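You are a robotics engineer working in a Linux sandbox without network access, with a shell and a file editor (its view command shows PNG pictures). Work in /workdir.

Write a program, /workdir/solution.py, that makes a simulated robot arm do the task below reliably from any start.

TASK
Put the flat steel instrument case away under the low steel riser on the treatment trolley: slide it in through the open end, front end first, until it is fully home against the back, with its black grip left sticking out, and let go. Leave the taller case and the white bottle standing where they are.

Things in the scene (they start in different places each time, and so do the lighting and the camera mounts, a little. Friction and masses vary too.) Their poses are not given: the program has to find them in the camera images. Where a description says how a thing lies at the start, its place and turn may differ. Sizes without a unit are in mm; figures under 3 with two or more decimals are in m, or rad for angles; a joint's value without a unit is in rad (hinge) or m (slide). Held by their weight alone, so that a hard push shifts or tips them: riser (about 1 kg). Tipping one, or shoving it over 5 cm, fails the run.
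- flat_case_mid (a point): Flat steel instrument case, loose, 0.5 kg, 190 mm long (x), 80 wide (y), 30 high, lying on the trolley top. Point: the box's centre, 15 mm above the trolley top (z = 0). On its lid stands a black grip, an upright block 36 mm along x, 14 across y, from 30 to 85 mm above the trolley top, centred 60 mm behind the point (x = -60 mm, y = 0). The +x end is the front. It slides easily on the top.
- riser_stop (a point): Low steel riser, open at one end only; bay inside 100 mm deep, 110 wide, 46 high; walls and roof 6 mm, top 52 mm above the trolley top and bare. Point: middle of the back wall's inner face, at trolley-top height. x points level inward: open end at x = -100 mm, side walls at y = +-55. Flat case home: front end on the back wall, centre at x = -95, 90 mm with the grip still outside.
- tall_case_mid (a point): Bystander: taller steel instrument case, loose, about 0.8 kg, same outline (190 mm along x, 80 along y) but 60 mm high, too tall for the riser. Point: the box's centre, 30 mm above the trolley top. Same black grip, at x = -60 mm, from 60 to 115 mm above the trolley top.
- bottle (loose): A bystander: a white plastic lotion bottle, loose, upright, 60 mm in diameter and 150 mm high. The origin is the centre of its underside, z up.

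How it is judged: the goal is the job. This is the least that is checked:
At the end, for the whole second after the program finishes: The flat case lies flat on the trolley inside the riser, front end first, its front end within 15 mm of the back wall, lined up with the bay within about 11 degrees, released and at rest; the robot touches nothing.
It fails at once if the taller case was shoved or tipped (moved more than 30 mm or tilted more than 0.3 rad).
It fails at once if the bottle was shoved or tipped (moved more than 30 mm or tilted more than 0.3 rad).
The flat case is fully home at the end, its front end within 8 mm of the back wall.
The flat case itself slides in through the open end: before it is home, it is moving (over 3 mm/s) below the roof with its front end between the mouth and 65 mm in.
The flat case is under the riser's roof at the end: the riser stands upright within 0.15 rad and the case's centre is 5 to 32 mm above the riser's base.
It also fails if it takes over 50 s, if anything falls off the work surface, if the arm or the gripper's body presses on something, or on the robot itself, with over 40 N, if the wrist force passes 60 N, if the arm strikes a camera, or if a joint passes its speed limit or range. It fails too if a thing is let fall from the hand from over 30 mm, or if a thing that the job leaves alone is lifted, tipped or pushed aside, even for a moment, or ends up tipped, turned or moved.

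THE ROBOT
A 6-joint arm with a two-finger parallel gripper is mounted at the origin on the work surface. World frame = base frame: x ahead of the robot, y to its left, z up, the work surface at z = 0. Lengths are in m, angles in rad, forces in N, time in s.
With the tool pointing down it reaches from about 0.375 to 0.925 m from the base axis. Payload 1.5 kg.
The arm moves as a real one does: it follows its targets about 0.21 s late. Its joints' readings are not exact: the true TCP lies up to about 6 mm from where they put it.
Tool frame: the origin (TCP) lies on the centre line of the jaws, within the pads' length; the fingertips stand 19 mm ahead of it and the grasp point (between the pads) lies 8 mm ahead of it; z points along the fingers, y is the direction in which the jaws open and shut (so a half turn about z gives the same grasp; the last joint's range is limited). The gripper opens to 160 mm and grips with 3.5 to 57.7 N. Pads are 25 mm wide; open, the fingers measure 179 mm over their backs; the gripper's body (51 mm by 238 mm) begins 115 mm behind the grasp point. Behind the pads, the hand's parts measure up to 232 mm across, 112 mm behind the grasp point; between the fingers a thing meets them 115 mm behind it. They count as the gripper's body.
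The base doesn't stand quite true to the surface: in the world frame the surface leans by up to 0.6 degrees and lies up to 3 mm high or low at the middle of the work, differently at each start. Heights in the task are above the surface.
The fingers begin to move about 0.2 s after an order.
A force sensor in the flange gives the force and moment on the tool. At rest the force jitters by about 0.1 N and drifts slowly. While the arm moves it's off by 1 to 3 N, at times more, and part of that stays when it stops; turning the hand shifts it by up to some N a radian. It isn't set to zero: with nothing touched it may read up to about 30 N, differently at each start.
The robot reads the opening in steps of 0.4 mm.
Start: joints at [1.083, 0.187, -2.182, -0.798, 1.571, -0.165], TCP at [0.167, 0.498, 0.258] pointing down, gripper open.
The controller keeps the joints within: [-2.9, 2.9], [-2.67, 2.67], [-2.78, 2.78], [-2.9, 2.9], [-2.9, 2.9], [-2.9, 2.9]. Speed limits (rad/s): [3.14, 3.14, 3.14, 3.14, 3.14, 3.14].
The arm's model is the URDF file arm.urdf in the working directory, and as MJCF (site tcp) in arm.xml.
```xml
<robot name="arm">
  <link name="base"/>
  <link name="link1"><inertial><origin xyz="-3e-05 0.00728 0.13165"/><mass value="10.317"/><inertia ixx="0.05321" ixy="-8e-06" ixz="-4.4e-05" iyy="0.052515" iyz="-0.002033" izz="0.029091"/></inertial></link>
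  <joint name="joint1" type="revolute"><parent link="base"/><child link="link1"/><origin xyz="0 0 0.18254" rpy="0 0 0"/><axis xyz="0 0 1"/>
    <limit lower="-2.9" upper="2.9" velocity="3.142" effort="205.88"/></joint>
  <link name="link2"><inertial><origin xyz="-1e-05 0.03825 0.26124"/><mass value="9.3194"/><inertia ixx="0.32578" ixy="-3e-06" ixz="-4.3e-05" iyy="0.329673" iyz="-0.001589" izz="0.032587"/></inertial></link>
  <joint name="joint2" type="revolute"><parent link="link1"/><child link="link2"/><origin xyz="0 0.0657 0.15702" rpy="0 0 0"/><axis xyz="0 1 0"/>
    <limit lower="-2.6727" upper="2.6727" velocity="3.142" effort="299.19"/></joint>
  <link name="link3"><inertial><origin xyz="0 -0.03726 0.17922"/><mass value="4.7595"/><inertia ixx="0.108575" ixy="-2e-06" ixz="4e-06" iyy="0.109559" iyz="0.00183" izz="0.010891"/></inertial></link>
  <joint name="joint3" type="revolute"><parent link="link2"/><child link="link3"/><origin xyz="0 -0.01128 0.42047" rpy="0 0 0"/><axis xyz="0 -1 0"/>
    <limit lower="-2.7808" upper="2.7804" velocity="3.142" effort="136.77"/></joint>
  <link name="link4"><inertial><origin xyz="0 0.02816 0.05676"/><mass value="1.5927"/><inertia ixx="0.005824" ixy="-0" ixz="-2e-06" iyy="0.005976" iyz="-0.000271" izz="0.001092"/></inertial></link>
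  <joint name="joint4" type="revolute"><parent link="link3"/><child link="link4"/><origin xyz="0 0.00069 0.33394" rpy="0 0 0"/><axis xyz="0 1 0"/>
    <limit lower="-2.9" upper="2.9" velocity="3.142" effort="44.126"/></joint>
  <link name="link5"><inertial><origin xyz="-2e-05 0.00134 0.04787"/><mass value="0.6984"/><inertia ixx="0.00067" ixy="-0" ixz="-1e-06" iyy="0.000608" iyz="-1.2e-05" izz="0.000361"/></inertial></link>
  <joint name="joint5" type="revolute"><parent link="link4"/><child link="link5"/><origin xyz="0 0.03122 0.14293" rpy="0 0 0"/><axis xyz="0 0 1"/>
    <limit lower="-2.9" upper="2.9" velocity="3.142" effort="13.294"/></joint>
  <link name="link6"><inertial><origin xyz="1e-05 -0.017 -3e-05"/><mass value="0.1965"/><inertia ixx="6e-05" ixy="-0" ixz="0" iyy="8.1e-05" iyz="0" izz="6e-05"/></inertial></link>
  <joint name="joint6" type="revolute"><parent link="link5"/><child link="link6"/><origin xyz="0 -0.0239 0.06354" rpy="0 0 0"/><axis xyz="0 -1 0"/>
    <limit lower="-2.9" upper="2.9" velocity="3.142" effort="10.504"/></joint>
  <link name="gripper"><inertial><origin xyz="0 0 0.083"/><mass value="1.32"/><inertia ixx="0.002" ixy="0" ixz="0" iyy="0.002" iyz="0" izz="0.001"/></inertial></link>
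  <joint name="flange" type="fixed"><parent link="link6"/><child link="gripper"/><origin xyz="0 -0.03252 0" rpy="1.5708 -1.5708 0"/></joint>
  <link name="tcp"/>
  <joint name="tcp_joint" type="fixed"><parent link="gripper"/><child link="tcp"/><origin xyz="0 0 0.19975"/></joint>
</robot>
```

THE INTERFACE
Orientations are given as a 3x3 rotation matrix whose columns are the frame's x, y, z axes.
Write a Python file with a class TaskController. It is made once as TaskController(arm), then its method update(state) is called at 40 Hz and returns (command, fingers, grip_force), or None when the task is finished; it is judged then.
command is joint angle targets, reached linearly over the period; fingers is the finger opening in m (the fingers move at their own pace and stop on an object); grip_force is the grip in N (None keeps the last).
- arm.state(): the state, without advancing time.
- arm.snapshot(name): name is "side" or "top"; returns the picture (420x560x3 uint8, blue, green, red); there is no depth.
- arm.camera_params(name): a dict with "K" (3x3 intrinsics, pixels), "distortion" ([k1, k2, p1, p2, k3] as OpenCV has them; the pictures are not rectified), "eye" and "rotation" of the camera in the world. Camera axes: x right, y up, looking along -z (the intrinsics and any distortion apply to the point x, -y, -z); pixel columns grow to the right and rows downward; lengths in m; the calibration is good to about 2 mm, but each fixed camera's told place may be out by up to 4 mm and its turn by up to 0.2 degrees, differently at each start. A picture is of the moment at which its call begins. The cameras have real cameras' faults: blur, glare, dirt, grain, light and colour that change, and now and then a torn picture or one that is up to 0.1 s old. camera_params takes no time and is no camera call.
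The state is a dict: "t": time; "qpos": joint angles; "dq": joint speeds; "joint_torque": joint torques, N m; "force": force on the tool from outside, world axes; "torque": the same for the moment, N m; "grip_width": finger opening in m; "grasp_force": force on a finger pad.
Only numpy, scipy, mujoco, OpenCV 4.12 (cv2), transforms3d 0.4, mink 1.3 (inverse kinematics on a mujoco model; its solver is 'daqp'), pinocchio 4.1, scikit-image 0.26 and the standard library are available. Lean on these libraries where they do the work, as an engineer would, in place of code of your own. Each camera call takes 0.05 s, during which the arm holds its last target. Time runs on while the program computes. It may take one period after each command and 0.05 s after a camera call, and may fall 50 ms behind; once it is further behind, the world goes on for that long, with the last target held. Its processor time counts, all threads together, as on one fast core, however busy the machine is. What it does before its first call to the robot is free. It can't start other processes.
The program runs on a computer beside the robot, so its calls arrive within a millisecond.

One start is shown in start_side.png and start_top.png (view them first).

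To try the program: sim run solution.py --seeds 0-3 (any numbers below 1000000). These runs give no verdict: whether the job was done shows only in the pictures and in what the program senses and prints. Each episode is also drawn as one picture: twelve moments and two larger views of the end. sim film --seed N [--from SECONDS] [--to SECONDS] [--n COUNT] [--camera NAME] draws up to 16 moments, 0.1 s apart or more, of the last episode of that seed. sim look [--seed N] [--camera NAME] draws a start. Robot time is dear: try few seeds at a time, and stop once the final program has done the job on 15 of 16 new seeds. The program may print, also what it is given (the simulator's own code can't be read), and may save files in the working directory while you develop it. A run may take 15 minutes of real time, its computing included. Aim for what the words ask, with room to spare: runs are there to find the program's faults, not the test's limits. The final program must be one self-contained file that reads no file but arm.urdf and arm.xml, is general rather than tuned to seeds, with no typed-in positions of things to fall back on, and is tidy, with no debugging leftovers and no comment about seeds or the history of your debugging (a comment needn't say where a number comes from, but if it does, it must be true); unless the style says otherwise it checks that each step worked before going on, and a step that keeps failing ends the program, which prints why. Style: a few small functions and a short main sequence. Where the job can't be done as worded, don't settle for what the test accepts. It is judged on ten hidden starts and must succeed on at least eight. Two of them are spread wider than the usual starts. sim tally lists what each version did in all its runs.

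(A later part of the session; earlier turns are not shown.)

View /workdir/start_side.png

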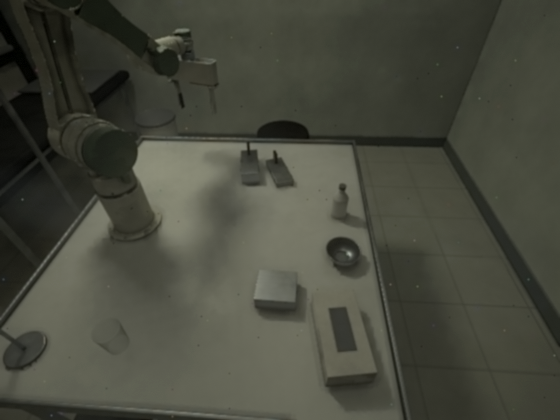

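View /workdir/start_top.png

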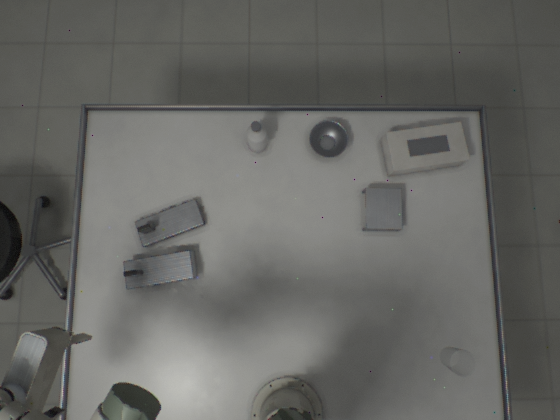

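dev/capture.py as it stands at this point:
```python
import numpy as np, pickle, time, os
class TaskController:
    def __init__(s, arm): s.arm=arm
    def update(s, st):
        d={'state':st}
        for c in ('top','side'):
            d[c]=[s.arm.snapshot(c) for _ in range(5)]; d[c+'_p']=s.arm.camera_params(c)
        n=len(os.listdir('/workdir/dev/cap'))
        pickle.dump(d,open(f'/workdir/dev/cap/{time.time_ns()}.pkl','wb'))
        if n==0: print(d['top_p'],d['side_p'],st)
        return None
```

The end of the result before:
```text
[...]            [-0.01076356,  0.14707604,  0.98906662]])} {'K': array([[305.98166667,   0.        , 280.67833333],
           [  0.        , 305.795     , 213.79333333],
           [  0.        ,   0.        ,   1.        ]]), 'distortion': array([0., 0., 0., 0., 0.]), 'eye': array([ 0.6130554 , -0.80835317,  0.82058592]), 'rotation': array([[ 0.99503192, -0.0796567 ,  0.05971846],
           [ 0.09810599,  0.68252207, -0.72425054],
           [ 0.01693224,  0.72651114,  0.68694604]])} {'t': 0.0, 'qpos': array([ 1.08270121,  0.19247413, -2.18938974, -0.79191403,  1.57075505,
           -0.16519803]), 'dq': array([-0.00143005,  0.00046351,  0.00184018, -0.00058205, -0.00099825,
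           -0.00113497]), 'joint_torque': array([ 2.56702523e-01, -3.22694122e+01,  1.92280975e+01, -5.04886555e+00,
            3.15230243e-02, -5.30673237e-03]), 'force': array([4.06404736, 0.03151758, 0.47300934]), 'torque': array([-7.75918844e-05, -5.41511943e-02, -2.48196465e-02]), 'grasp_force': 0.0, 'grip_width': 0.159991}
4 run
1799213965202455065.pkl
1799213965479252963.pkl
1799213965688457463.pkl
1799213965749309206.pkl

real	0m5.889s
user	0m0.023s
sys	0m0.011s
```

```bash
cd /workdir; sim run dev/capture.py --seeds 4-15 | grep -c ran; cat > dev/name.py <<'E'
import pickle,glob,cv2,numpy as np,os
looks={int(f.split('_')[-1][:-4]):cv2.imread(f,0).astype(float) for f in glob.glob('dev/look/top_*.png')}
for f in glob.glob('dev/cap/1*.pkl'):
    d=pickle.load(open(f,'rb')); g=cv2.cvtColor(d['top'][0],cv2.COLOR_BGR2GRAY).astype(float)
    s=max(looks,key=lambda k:np.corrcoef(looks[k].ravel(),g.ravel())[0,1])
    os.rename(f,f'dev/cap/s{s}.pkl'); print(s,d['top_p']['eye'].round(3),d['side_p']['eye'].round(3),[int(i.mean()) for i in d['top']],[int(i.mean()) for i in d['side']])
E
python dev/name.py
python -c "
import pickle,cv2,numpy as np
r=[]
for s in [0,7,9]:
  d=pickle.load(open(f'dev/cap/s{s}.pkl','rb'))
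  t=np.median(d['top'],0).astype('uint8')[160:340,80:440]; u=np.median(d['side'],0).astype('uint8')[130:310,180:360]
  r.append(cv2.resize(cv2.normalize(np.hstack([t,u]),None,0,255,cv2.NORM_MINMAX),None,fx=3.5,fy=3.5,interpolation=cv2.INTER_CUBIC))
cv2.imwrite('dev/z.png',np.vstack(r))"
```

View /workdir/dev/z.png

```text
12
6 [ 0.403 -0.004  1.195] [ 0.649 -0.831  0.837] [103, 103, 103, 103, 103] [101, 102, 101, 101, 102]
15 [0.361 0.007 1.2  ] [ 0.635 -0.824  0.846] [95, 95, 95, 95, 95] [114, 115, 114, 114, 114]
12 [0.37  0.024 1.192] [ 0.62  -0.806  0.861] [105, 105, 105, 105, 105] [100, 99, 98, 102, 98]
7 [ 0.349 -0.006  1.183] [ 0.62  -0.84   0.839] [96, 96, 96, 96, 96] [138, 139, 138, 138, 139]
13 [0.398 0.005 1.205] [ 0.633 -0.824  0.851] [89, 89, 89, 89, 89] [69, 69, 69, 69, 69]
2 [0.365 0.021 1.201] [ 0.635 -0.817  0.854] [89, 89, 89, 89, 89] [111, 111, 111, 111, 111]
1 [0.368 0.012 1.201] [ 0.648 -0.813  0.839] [120, 120, 120, 120, 120] [110, 111, 110, 111, 111]
0 [ 0.373 -0.005  1.179] [ 0.642 -0.833  0.823] [100, 100, 100, 100, 100] [118, 118, 118, 118, 118]
9 [0.374 0.015 1.203] [ 0.661 -0.809  0.85 ] [142, 142, 142, 142, 142] [107, 107, 107, 107, 107]
8 [0.393 0.023 1.194] [ 0.66  -0.824  0.862] [80, 81, 80, 80, 81] [125, 125, 125, 125, 125]
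14 [0.383 0.015 1.195] [ 0.629 -0.828  0.846] [105, 104, 105, 105, 104] [133, 136, 135, 135, 136]
10 [ 4.020e-01 -1.000e-03  1.212e+00] [ 0.665 -0.814  0.86 ] [103, 103, 103, 103, 103] [71, 73, 71, 73, 72]
5 [0.367 0.014 1.19 ] [ 0.625 -0.824  0.835] [117, 117, 117, 117, 117] [161, 161, 161, 161, 161]
3 [0.369 0.009 1.199] [ 0.613 -0.808  0.821] [91, 91, 91, 91, 91] [74, 74, 74, 74, 74]
11 [0.36  0.008 1.205] [ 0.644 -0.827  0.866] [157, 156, 158, 157, 159] [115, 125, 118, 122, 123]
4 [3.650e-01 1.000e-03 1.207e+00] [ 0.662 -0.838  0.857] [97, 97, 97, 97, 96] [73, 74, 74, 74, 74]
```

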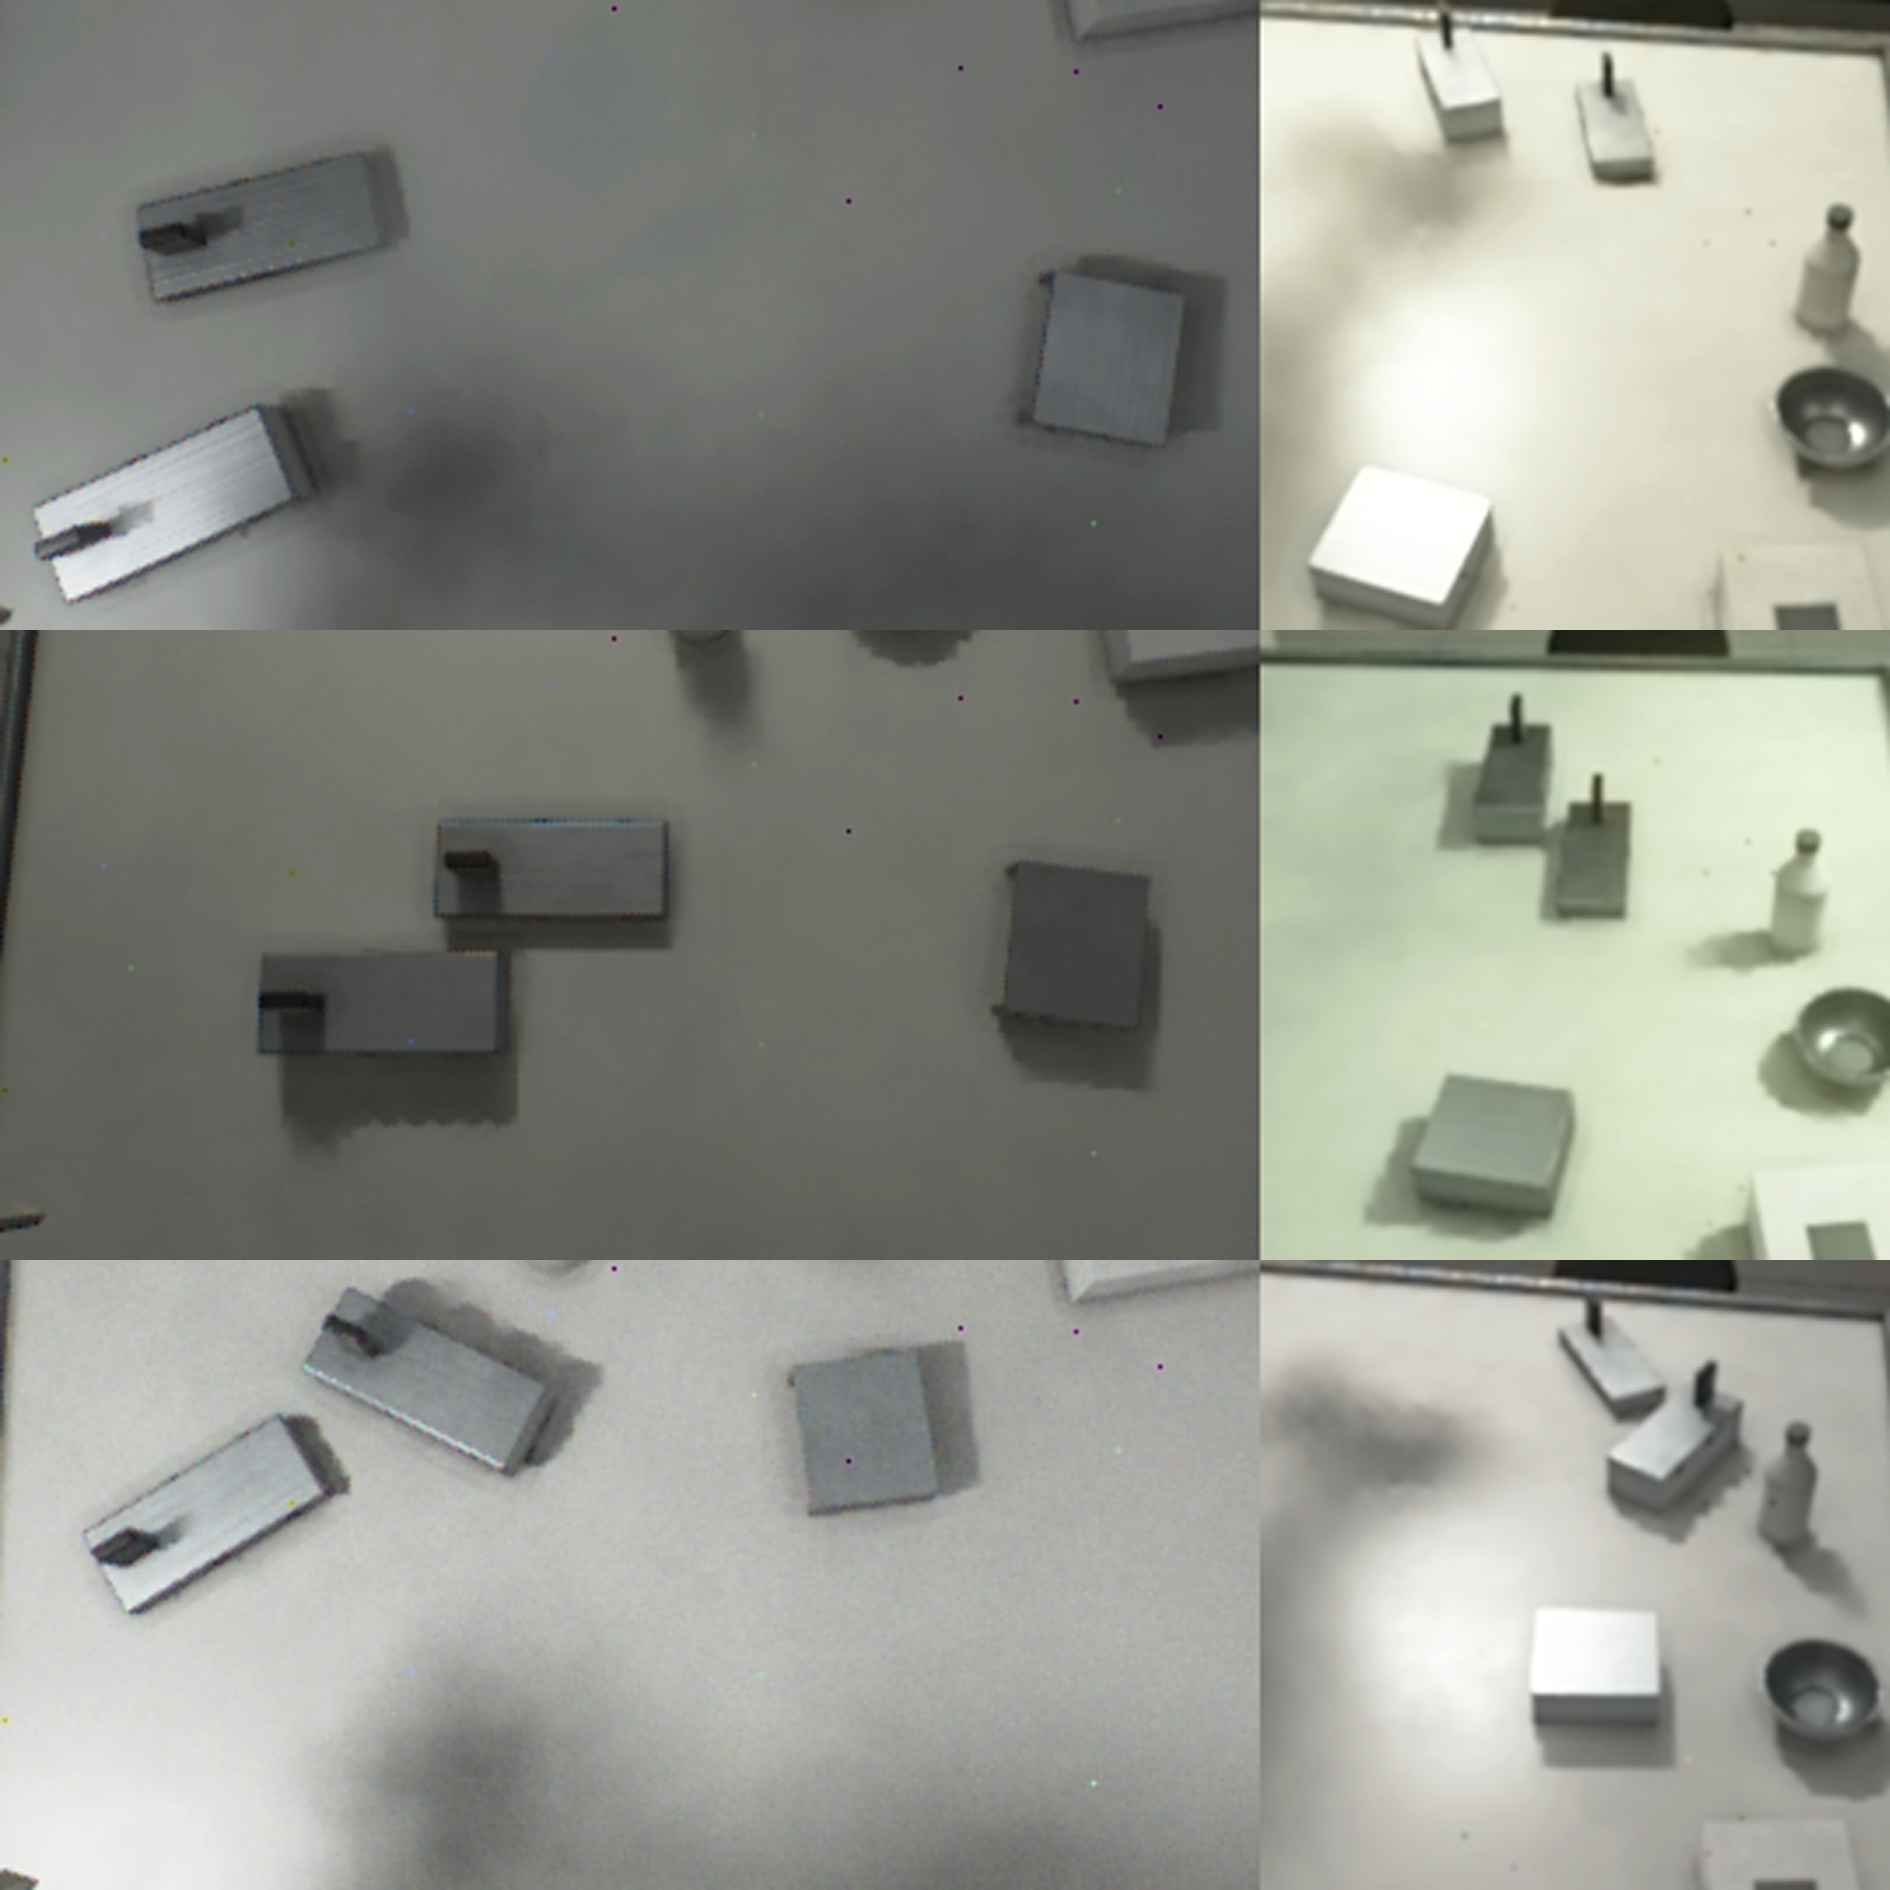

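```bash
cd /workdir; cat > dev/vis.py <<'E'
import itertools
from collections import namedtuple
import cv2
import numpy as np
from scipy import ndimage

Box = namedtuple("Box", "length width height has_grip")
FLAT = Box(0.190, 0.080, 0.030, True)
TALL = Box(0.190, 0.080, 0.060, True)
RISER = Box(0.106, 0.122, 0.052, False)
GRIP_X, GRIP_SIZE = -0.060, (0.036, 0.014, 0.055)
REACH = (0.375, 0.925)


def to_world(poses, points):
    """Body-frame points (..., 3) placed at each of the planar poses (n, 3): (n, ..., 3)."""
    x, y, yaw = (v.reshape((-1,) + (1,) * (points.ndim - 1)) for v in np.atleast_2d(poses).T)
    c, s = np.cos(yaw), np.sin(yaw)
    px, py, pz = np.moveaxis(points, -1, 0)
    return np.stack([x + c * px - s * py, y + s * px + c * py, pz + 0 * x], axis=-1)


class View:
    """A rectified log-brightness picture from one camera, with its gradients."""

    def __init__(self, arm, name, frames=5):
        cam = arm.camera_params(name)
        shots = [cv2.cvtColor(arm.snapshot(name), cv2.COLOR_BGR2GRAY) for _ in range(frames)]
        grey = np.sort(shots, axis=0)[1:-1].mean(axis=0, dtype=np.float32)
        self.image = np.log(cv2.undistort(grey, cam["K"], np.asarray(cam["distortion"])) + 10)
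        self.slopes = [ndimage.gaussian_filter(self.image, 0.8, order=o) for o in ((0, 1), (1, 0))]
        self.eye = np.asarray(cam["eye"])
        self.matrix = cam["K"] @ np.diag([1, -1, -1]) @ np.asarray(cam["rotation"]).T

    def project(self, points):
        p = (points - self.eye) @ self.matrix.T
        return p[..., :2] / p[..., 2:]


def sample(image, pixels):
    flat = pixels.reshape(len(pixels), -1, 2).astype(np.float32)
    return cv2.remap(image, flat, None, cv2.INTER_LINEAR,
                     borderMode=cv2.BORDER_REPLICATE).reshape(pixels.shape[:-1])


def visible_edges(view, box, pose):
    """Short runs of points (run, 5, 3) along the edges of the box that face the camera."""
    half = np.array(box[:3]) / 2
    middle = np.array([0, 0, half[2]])
    offset = view.eye - [pose[0], pose[1], 0]
    eye = to_world([0, 0, -pose[2]], offset)[0] - middle
    runs = []
    for along, (a, b) in enumerate([(1, 2), (0, 2), (0, 1)]):
        for sa, sb in itertools.product((-1, 1), repeat=2):
            if sa * eye[a] > half[a] or sb * eye[b] > half[b]:
                if along == 2 and view.eye[2] > 1: continue
                count = max(1, round(half[along] / 0.018))
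                points = np.zeros((count * 5, 3))
                points[:, along] = np.linspace(-0.92, 0.92, count * 5) * half[along]
                points[:, a], points[:, b] = sa * half[a], sb * half[b]
                runs.append((points + middle).reshape(count, 5, 3))
    return np.concatenate(runs)


def edge_score(view, runs, poses):
    pixels = view.project(to_world(poses, runs))
    tangent = pixels[:, :, -1:] - pixels[:, :, :1]
    tangent /= np.linalg.norm(tangent, axis=-1, keepdims=True)
    gu, gv = (sample(g, pixels) for g in view.slopes)
    across = np.abs((gu * tangent[..., 1] - gv * tangent[..., 0]).mean(axis=-1))
    weight = np.where(runs[:, :, 2].min(axis=1) == runs[..., 2].max(), 1.0, 0.5)
    return (across / (across + 0.03)) @ weight / weight.sum()


def grip_score(view, box, poses):
    """How much darker the grip's place is than what lies on both sides of it."""
    points = np.array([[[GRIP_X + dx, dy, box.height + dz] for dx in (-0.01, 0, 0.01) for dz in (0.015, 0.03, 0.045)]
                       for dy in (0, -0.022, 0.022)])
    level = sample(view.image, view.project(to_world(poses, points))).mean(axis=-1)
    return np.tanh(2 * (level[:, 1:].mean(axis=1) - level[:, 0]))


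def fit(view, box, pose, span):
    runs = visible_edges(view, box, pose)
    grid = np.array(list(itertools.product(np.linspace(-1, 1, 7), repeat=3)))
    for scale in (1, 0.3, 0.1):
        poses = pose + grid * span * scale
        scores = edge_score(view, runs, poses)
        if box.has_grip:
            scores = scores + 0.15 * grip_score(view, box, poses)
        pose = poses[scores.argmax()]
    return scores.max(), pose


def outline_candidates(top, box, count=6, cell=0.003):
    xs, ys = np.arange(0.1, 1.05, cell), np.arange(-0.8, 0.8, cell)
    x, y = np.meshgrid(xs, ys)
    plan = sample(top.image, top.project(np.dstack([x, y, np.full_like(x, box.height)])))
    gx, gy = (ndimage.gaussian_filter(plan, 1.0, order=o) for o in ((0, 1), (1, 0)))
    yaws = np.radians(np.arange(0, 180, 4))
    corners = np.array([[1, 1, 0], [-1, 1, 0], [-1, -1, 0], [1, -1, 0]]) * box[:3] / 2
    r = int(np.hypot(*box[:2]) / 2 / cell) + 2
    scores = []
    for yaw in yaws:
        c, s = np.cos(yaw), np.sin(yaw)
        along, across = np.abs(c * gx + s * gy), np.abs(c * gy - s * gx)
        ends = np.round((to_world([0, 0, yaw], corners)[0, :, :2] / cell + r) * 16).astype(int)
        score = 1
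        for k in range(4):
            line = cv2.line(np.zeros((2 * r + 1,) * 2, np.float32), ends[k], ends[(k + 1) % 4], 1, shift=4)
            g = np.maximum((along - across) * (1 if k % 2 else -1), 0).astype(np.float32)
            score = score * (cv2.filter2D(g / (g + 0.02), -1, line / line.sum()) + 0.05)
        scores.append(score)
    best, turn = np.max(scores, axis=0), np.argmax(scores, axis=0)
    best[np.abs(np.hypot(x, y) - np.mean(REACH)) > np.ptp(REACH) / 2 + 0.08] = 0
    peaks = np.argwhere((best == ndimage.maximum_filter(best, 7)) & (best > 0))
    peaks = sorted(map(tuple, peaks), key=lambda p: -best[p])[:count]
    return [np.array([x[p], y[p], yaws[turn[p]]]) for p in peaks]


def match(top, side, box, pose):
    if box.has_grip:
        both = np.array([pose, pose + [0, 0, np.pi]])
        pose = both[np.argmax(grip_score(top, box, both) + grip_score(side, box, both))]
    s1, p1 = fit(top, box, pose, np.array([0.006, 0.006, 0.06]))
    s2, p2 = fit(side, box, p1, np.array([0.007, 0.009, 0.01]))
    return s1 + s2, p1, p2, s1, s2
E
cat > dev/t1.py <<'E'
import sys,pickle,time; sys.path.insert(0,'dev')
from vis import *
np.set_printoptions(precision=3,suppress=True)
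class A:
    def __init__(s,d): s.d=d; s.i=0
    def camera_params(s,n): return s.d[n+'_p']
    def snapshot(s,n): s.i+=1; return s.d[n][s.i%5]
tiles=[]
for s in range(16):
    a=A(pickle.load(open(f'dev/cap/s{s}.pkl','rb'))); t0=time.process_time()
    top,side=View(a,'top'),View(a,'side'); res={}
    for n,b in (('F',FLAT),('T',TALL),('R',RISER)):
        res[n]=sorted([match(top,side,b,p) for p in outline_candidates(top,b)],key=lambda r:-r[0])
    print('seed',s,round(time.process_time()-t0,2))
    for n in res:
        print('  ',n,' | '.join(f'{r[3]:.2f}+{r[4]:.2f}={r[0]:.2f} {r[1]}' for r in res[n][:3]),'d',((res[n][0][2]-res[n][0][1])*1000).round())
E
OMP_NUM_THREADS=1 python dev/t1.py
```

```text
seed 0 5.02
   F 0.82+0.79=1.61 [0.529 0.373 4.951] | 0.90+0.69=1.59 [0.306 0.436 5.138] | 0.68+0.48=1.15 [0.522 0.672 3.124] d [-3. -6. 10.]
   T 0.89+0.76=1.65 [0.304 0.422 5.136] | 0.79+0.67=1.46 [0.526 0.362 4.953] | 0.60+0.55=1.15 [ 0.743 -0.391  1.731] d [-0.  6. 11.]
   R 0.65+0.67=1.32 [ 0.417 -0.317  1.374] | 0.62+0.66=1.27 [ 0.794 -0.138  0.195] | 0.62+0.60=1.23 [ 0.816 -0.13   1.538] d [-4. -0. 13.]
seed 1 4.99
   F 0.75+0.87=1.62 [0.664 0.174 4.518] | 0.56+0.56=1.12 [ 0.793 -0.457  4.881] | 0.57+0.48=1.05 [ 0.784 -0.397  1.7  ] d [  9. -13.   9.]
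   T 0.68+0.85=1.53 [0.472 0.265 4.476] | 0.70+0.53=1.22 [0.661 0.17  1.424] | 0.63+0.54=1.17 [ 0.736 -0.382  1.731] d [  5. -11.  13.]
   R 0.62+0.54=1.16 [ 0.789 -0.127  0.884] | 0.58+0.51=1.08 [ 0.736 -0.422  0.148] | 0.62+0.46=1.08 [0.663 0.137 2.988] d [ 10. -12.  10.]
seed 2 5.1
   F 0.92+0.85=1.77 [0.607 0.336 4.36 ] | 0.85+0.70=1.55 [0.42  0.279 4.781] | 0.59+0.57=1.16 [ 0.765 -0.463  4.861] d [ -9. -13.  12.]
   T 0.86+0.85=1.71 [0.419 0.273 4.797] | 0.89+0.62=1.52 [0.599 0.327 4.366] | 0.66+0.62=1.28 [ 0.745 -0.39   1.713] d [ -6.  -7. -12.]
   R 0.59+0.73=1.31 [ 0.446 -0.225  1.416] | 0.61+0.65=1.26 [ 0.818 -0.125  1.697] | 0.56+0.61=1.17 [ 0.819 -0.014  1.588] d [4. 1. 5.]
seed 3 4.94
   F 0.78+0.98=1.75 [0.501 0.343 4.709] | 0.77+0.89=1.66 [0.379 0.313 4.817] | 0.62+0.56=1.18 [ 0.751 -0.407  1.729] d [ -2. -13. -12.]
   T 0.73+0.93=1.66 [0.381 0.304 4.797] | 0.72+0.80=1.52 [0.499 0.335 4.717] | 0.65+0.71=1.36 [ 0.751 -0.463  4.857] d [ 2. -7. -5.]
   R 0.66+0.73=1.39 [ 0.417 -0.135  1.596] | 0.61+0.65=1.27 [ 0.815 -0.131  1.564] | 0.61+0.59=1.20 [ 0.782 -0.138  2.216] d [ 5. -6. 14.]
seed 4 5.06
   F 0.79+0.94=1.73 [0.529 0.27  4.61 ] | 0.68+0.81=1.49 [0.318 0.354 5.088] | 0.65+0.62=1.27 [ 0.784 -0.406  1.692] d [ 3. 11. 14.]
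   T 0.71+0.97=1.69 [0.318 0.344 5.102] | 0.77+0.81=1.58 [0.526 0.265 4.604] | 0.53+0.61=1.14 [ 0.781 -0.456  4.901] d [ -5.   5. -14.]
   R 0.73+0.65=1.38 [ 0.608 -0.108  1.4  ] | 0.71+0.55=1.26 [ 0.809 -0.128  1.614] | 0.63+0.54=1.18 [ 0.798 -0.13   1.761] d [ 5.  1. -0.]
seed 5 4.84
   F 0.84+0.74=1.58 [0.444 0.206 4.651] | 0.78+0.71=1.49 [0.583 0.362 4.877] | 0.50+0.54=1.04 [0.567 0.36  1.789] d [ -5. -13.  14.]
   T 0.84+0.79=1.63 [0.575 0.354 4.881] | 0.82+0.60=1.42 [0.438 0.201 4.652] | 0.63+0.49=1.13 [ 0.737 -0.389  1.719] d [ 0. -5. 13.]
   R 0.66+0.66=1.32 [ 0.786 -0.138  0.068] | 0.58+0.66=1.24 [ 0.788 -0.155  0.084] | 0.65+0.51=1.16 [ 0.44  -0.149  1.49 ] d [  6.  -9. -14.]
seed 6 4.94
   F 0.75+0.93=1.68 [0.449 0.345 4.735] | 0.63+0.61=1.25 [ 0.787 -0.406  1.696] | 0.62+0.48=1.10 [ 0.797 -0.467  4.889] d [ 8. 10. 14.]
   T 0.74+0.81=1.56 [0.45  0.333 4.737] | 0.56+0.59=1.16 [ 0.786 -0.455  4.895] | 0.53+0.51=1.04 [0.472 0.79  6.228] d [ 10. -12.  14.]
   R 0.64+0.71=1.35 [ 0.545 -0.317  1.518] | 0.60+0.53=1.13 [ 0.815 -0.133  1.396] | 0.56+0.55=1.10 [ 0.796 -0.13   1.337] d [ 1.  7. -7.]
seed 7 5.09
   F 0.82+0.90=1.72 [0.511 0.157 4.731] | 0.84+0.73=1.57 [0.395 0.29  4.763] | 0.75+0.73=1.48 [0.396 0.277 4.781] d [-5. -5.  6.]
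   T 0.83+0.92=1.75 [0.394 0.282 4.753] | 0.80+0.79=1.59 [0.506 0.148 4.739] | 0.71+0.86=1.57 [0.394 0.266 4.757] d [-4.  8. 14.]
   R 0.63+0.70=1.33 [ 0.457 -0.27   1.462] | 0.67+0.54=1.21 [ 0.776 -0.134  1.7  ] | 0.62+0.58=1.20 [ 0.806 -0.131  1.678] d [-2. -3. -3.]
seed 8 5.31
   F 0.84+0.89=1.73 [0.424 0.287 4.699] | 0.79+0.74=1.53 [0.61  0.251 4.35 ] | 0.61+0.56=1.17 [ 0.835 -0.406  4.951] d [  6. -12.  14.]
   T 0.82+0.80=1.62 [0.604 0.243 4.348] | 0.81+0.71=1.51 [0.424 0.277 4.703] | 0.61+0.49=1.10 [ 0.823 -0.394  4.937] d [ 2. -9. -1.]
   R 0.61+0.63=1.23 [ 0.406 -0.217  1.642] | 0.60+0.44=1.03 [ 0.788 -0.124  3.05 ] | 0.53+0.45=0.98 [ 0.738 -0.433  0.136] d [ 1. -1. 14.]
seed 9 5.26
   F 0.91+0.87=1.78 [0.52  0.432 5.248] | 0.81+0.55=1.35 [0.633 0.248 4.211] | 0.58+0.47=1.05 [ 0.764 -0.463  4.849] d [-7. -7. 11.]
   T 0.78+0.80=1.59 [0.625 0.242 4.211] | 0.87+0.67=1.54 [0.521 0.415 5.252] | 0.65+0.56=1.21 [ 0.745 -0.39   1.729] d [-6. -7. -3.]
   R 0.66+0.69=1.35 [ 0.574 -0.121  1.692] | 0.64+0.64=1.28 [ 0.794 -0.136  0.1  ] | 0.59+0.59=1.18 [0.623 0.206 2.629] d [-10.  -2. -14.]
seed 10 5.38
   F 0.80+0.89=1.70 [0.55  0.401 4.881] | 0.76+0.88=1.64 [0.54  0.399 4.863] | 0.61+0.60=1.21 [0.133 0.649 2.88 ] d [-6. -1. 14.]
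   T 0.80+0.84=1.64 [0.546 0.392 4.879] | 0.78+0.84=1.62 [0.542 0.391 4.883] | 0.52+0.59=1.11 [ 0.783 -0.455  4.883] d [ -1. -13.  14.]
   R 0.65+0.59=1.24 [ 0.8   -0.143  0.71 ] | 0.63+0.56=1.19 [ 0.783 -0.136  2.589] | 0.54+0.60=1.14 [ 0.509 -0.203  1.426] d [-7.  4. 10.]
seed 11 5.19
   F 0.79+0.87=1.66 [0.538 0.243 4.382] | 0.61+0.70=1.31 [0.732 0.204 4.45 ] | 0.62+0.57=1.18 [ 0.784 -0.405  1.698] d [  7.  -7. -13.]
   T 0.67+0.80=1.47 [0.722 0.198 4.448] | 0.79+0.61=1.40 [0.535 0.239 4.37 ] | 0.57+0.47=1.04 [ 0.771 -0.388  1.698] d [ 7. -6.  8.]
   R 0.64+0.62=1.27 [ 0.453 -0.247  1.38 ] | 0.60+0.52=1.12 [ 0.791 -0.124  2.01 ] | 0.60+0.49=1.09 [ 0.808 -0.119  1.899] d [ 7. -4. 10.]
seed 12 5.21
   F 0.85+0.99=1.84 [0.551 0.376 4.793] | 0.83+0.84=1.67 [0.462 0.211 4.903] | 0.68+0.54=1.21 [ 0.752 -0.41   1.733] d [-3. -7.  5.]
   T 0.82+0.98=1.80 [0.459 0.203 4.907] | 0.79+0.88=1.67 [0.546 0.365 4.797] | 0.67+0.68=1.35 [ 0.74  -0.39   1.745] d [-8. -2.  7.]
   R 0.62+0.76=1.39 [ 0.523 -0.076  1.462] | 0.61+0.58=1.18 [ 0.816 -0.126  1.564] | 0.62+0.56=1.18 [ 0.781 -0.121  1.332] d [-3.  2.  4.]
seed 13 5.12
   F 1.00+0.77=1.77 [0.392 0.333 5.172] | 0.94+0.79=1.73 [0.564 0.385 4.929] | 0.60+0.52=1.12 [ 0.753 -0.403  1.733] d [-6. 10.  7.]
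   T 0.92+0.77=1.69 [0.392 0.325 5.16 ] | 0.86+0.71=1.57 [0.557 0.37  4.933] | 0.65+0.60=1.25 [ 0.743 -0.39   1.729] d [-7. -6. 11.]
   R 0.59+0.85=1.44 [ 0.566 -0.132  1.478] | 0.65+0.67=1.32 [0.395 0.292 0.461] | 0.60+0.64=1.24 [ 0.787 -0.138  2.922] d [-7. -3. 13.]
seed 14 5.39
   F 0.86+0.94=1.80 [0.433 0.373 4.969] | 0.84+0.89=1.73 [0.575 0.324 4.759] | 0.63+0.53=1.16 [ 0.751 -0.407  1.731] d [ -4.  -7. -14.]
   T 0.84+0.93=1.76 [0.57  0.315 4.773] | 0.80+0.73=1.53 [0.431 0.366 4.967] | 0.65+0.61=1.26 [ 0.74  -0.389  1.731] d [ -2.  -4. -14.]
   R 0.62+0.67=1.29 [ 0.529 -0.181  1.709] | 0.64+0.59=1.23 [ 0.812 -0.126  1.62 ] | 0.66+0.48=1.14 [ 0.782 -0.117  3.056] d [ 1. -5. 14.]
seed 15 5.24
   F 0.85+0.84=1.70 [0.556 0.3   4.825] | 0.74+0.72=1.46 [0.769 0.428 4.929] | 0.60+0.58=1.19 [ 0.751 -0.406  1.729] d [ -5.   3. -11.]
   T 0.83+0.91=1.75 [0.756 0.419 4.915] | 0.87+0.67=1.54 [0.549 0.297 4.821] | 0.63+0.65=1.28 [ 0.739 -0.386  1.727] d [-2. -4. -9.]
   R 0.74+0.68=1.42 [ 0.491 -0.093  1.382] | 0.56+0.66=1.22 [ 0.736 -0.426  0.126] | 0.55+0.66=1.21 [0.755 0.384 0.257] d [ 2. -4. 14.]
```

```bash
cd /workdir; cat > dev/t2.py <<'E'
import sys,pickle; sys.path.insert(0,'dev')
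from vis import *
class A:
    def __init__(s,d): s.d=d; s.i=0
    def camera_params(s,n): return s.d[n+'_p']
    def snapshot(s,n): s.i+=1; return s.d[n][s.i%5]
rows=[]
for s,p in [(1,(.64,.0)),(5,(.44,-.149)),(10,(.51,-.2)),(6,(.6,.3)),(10,(.4,.2)),(13,(.39,.33)),(11,(.72,.2))]:
    d=pickle.load(open(f'dev/cap/s{s}.pkl','rb'));a=A(d); r=[]
    for c in('top','side'):
        v=View(a,c); u,w=v.project(np.array([*p,.04])).astype(int)
        im=cv2.undistort(np.mean(d[c],0).astype('float32'),d[c+'_p']['K'],d[c+'_p']['distortion'])[w-35:w+35,u-45:u+45]
        L=np.log(im+10); ch=cv2.GaussianBlur(L[...,0]-L[...,1]*.7-L[...,2]*.3,(0,0),1)
        for x in (im,np.dstack([ch]*3)):
            r.append(cv2.resize(cv2.normalize(x,None,0,255,cv2.NORM_MINMAX).astype('uint8'),None,fx=4,fy=4,interpolation=cv2.INTER_CUBIC))
    rows.append(np.hstack(r))
cv2.imwrite('dev/z.png',np.vstack(rows))
E
python dev/t2.py
```

View /workdir/dev/z.png

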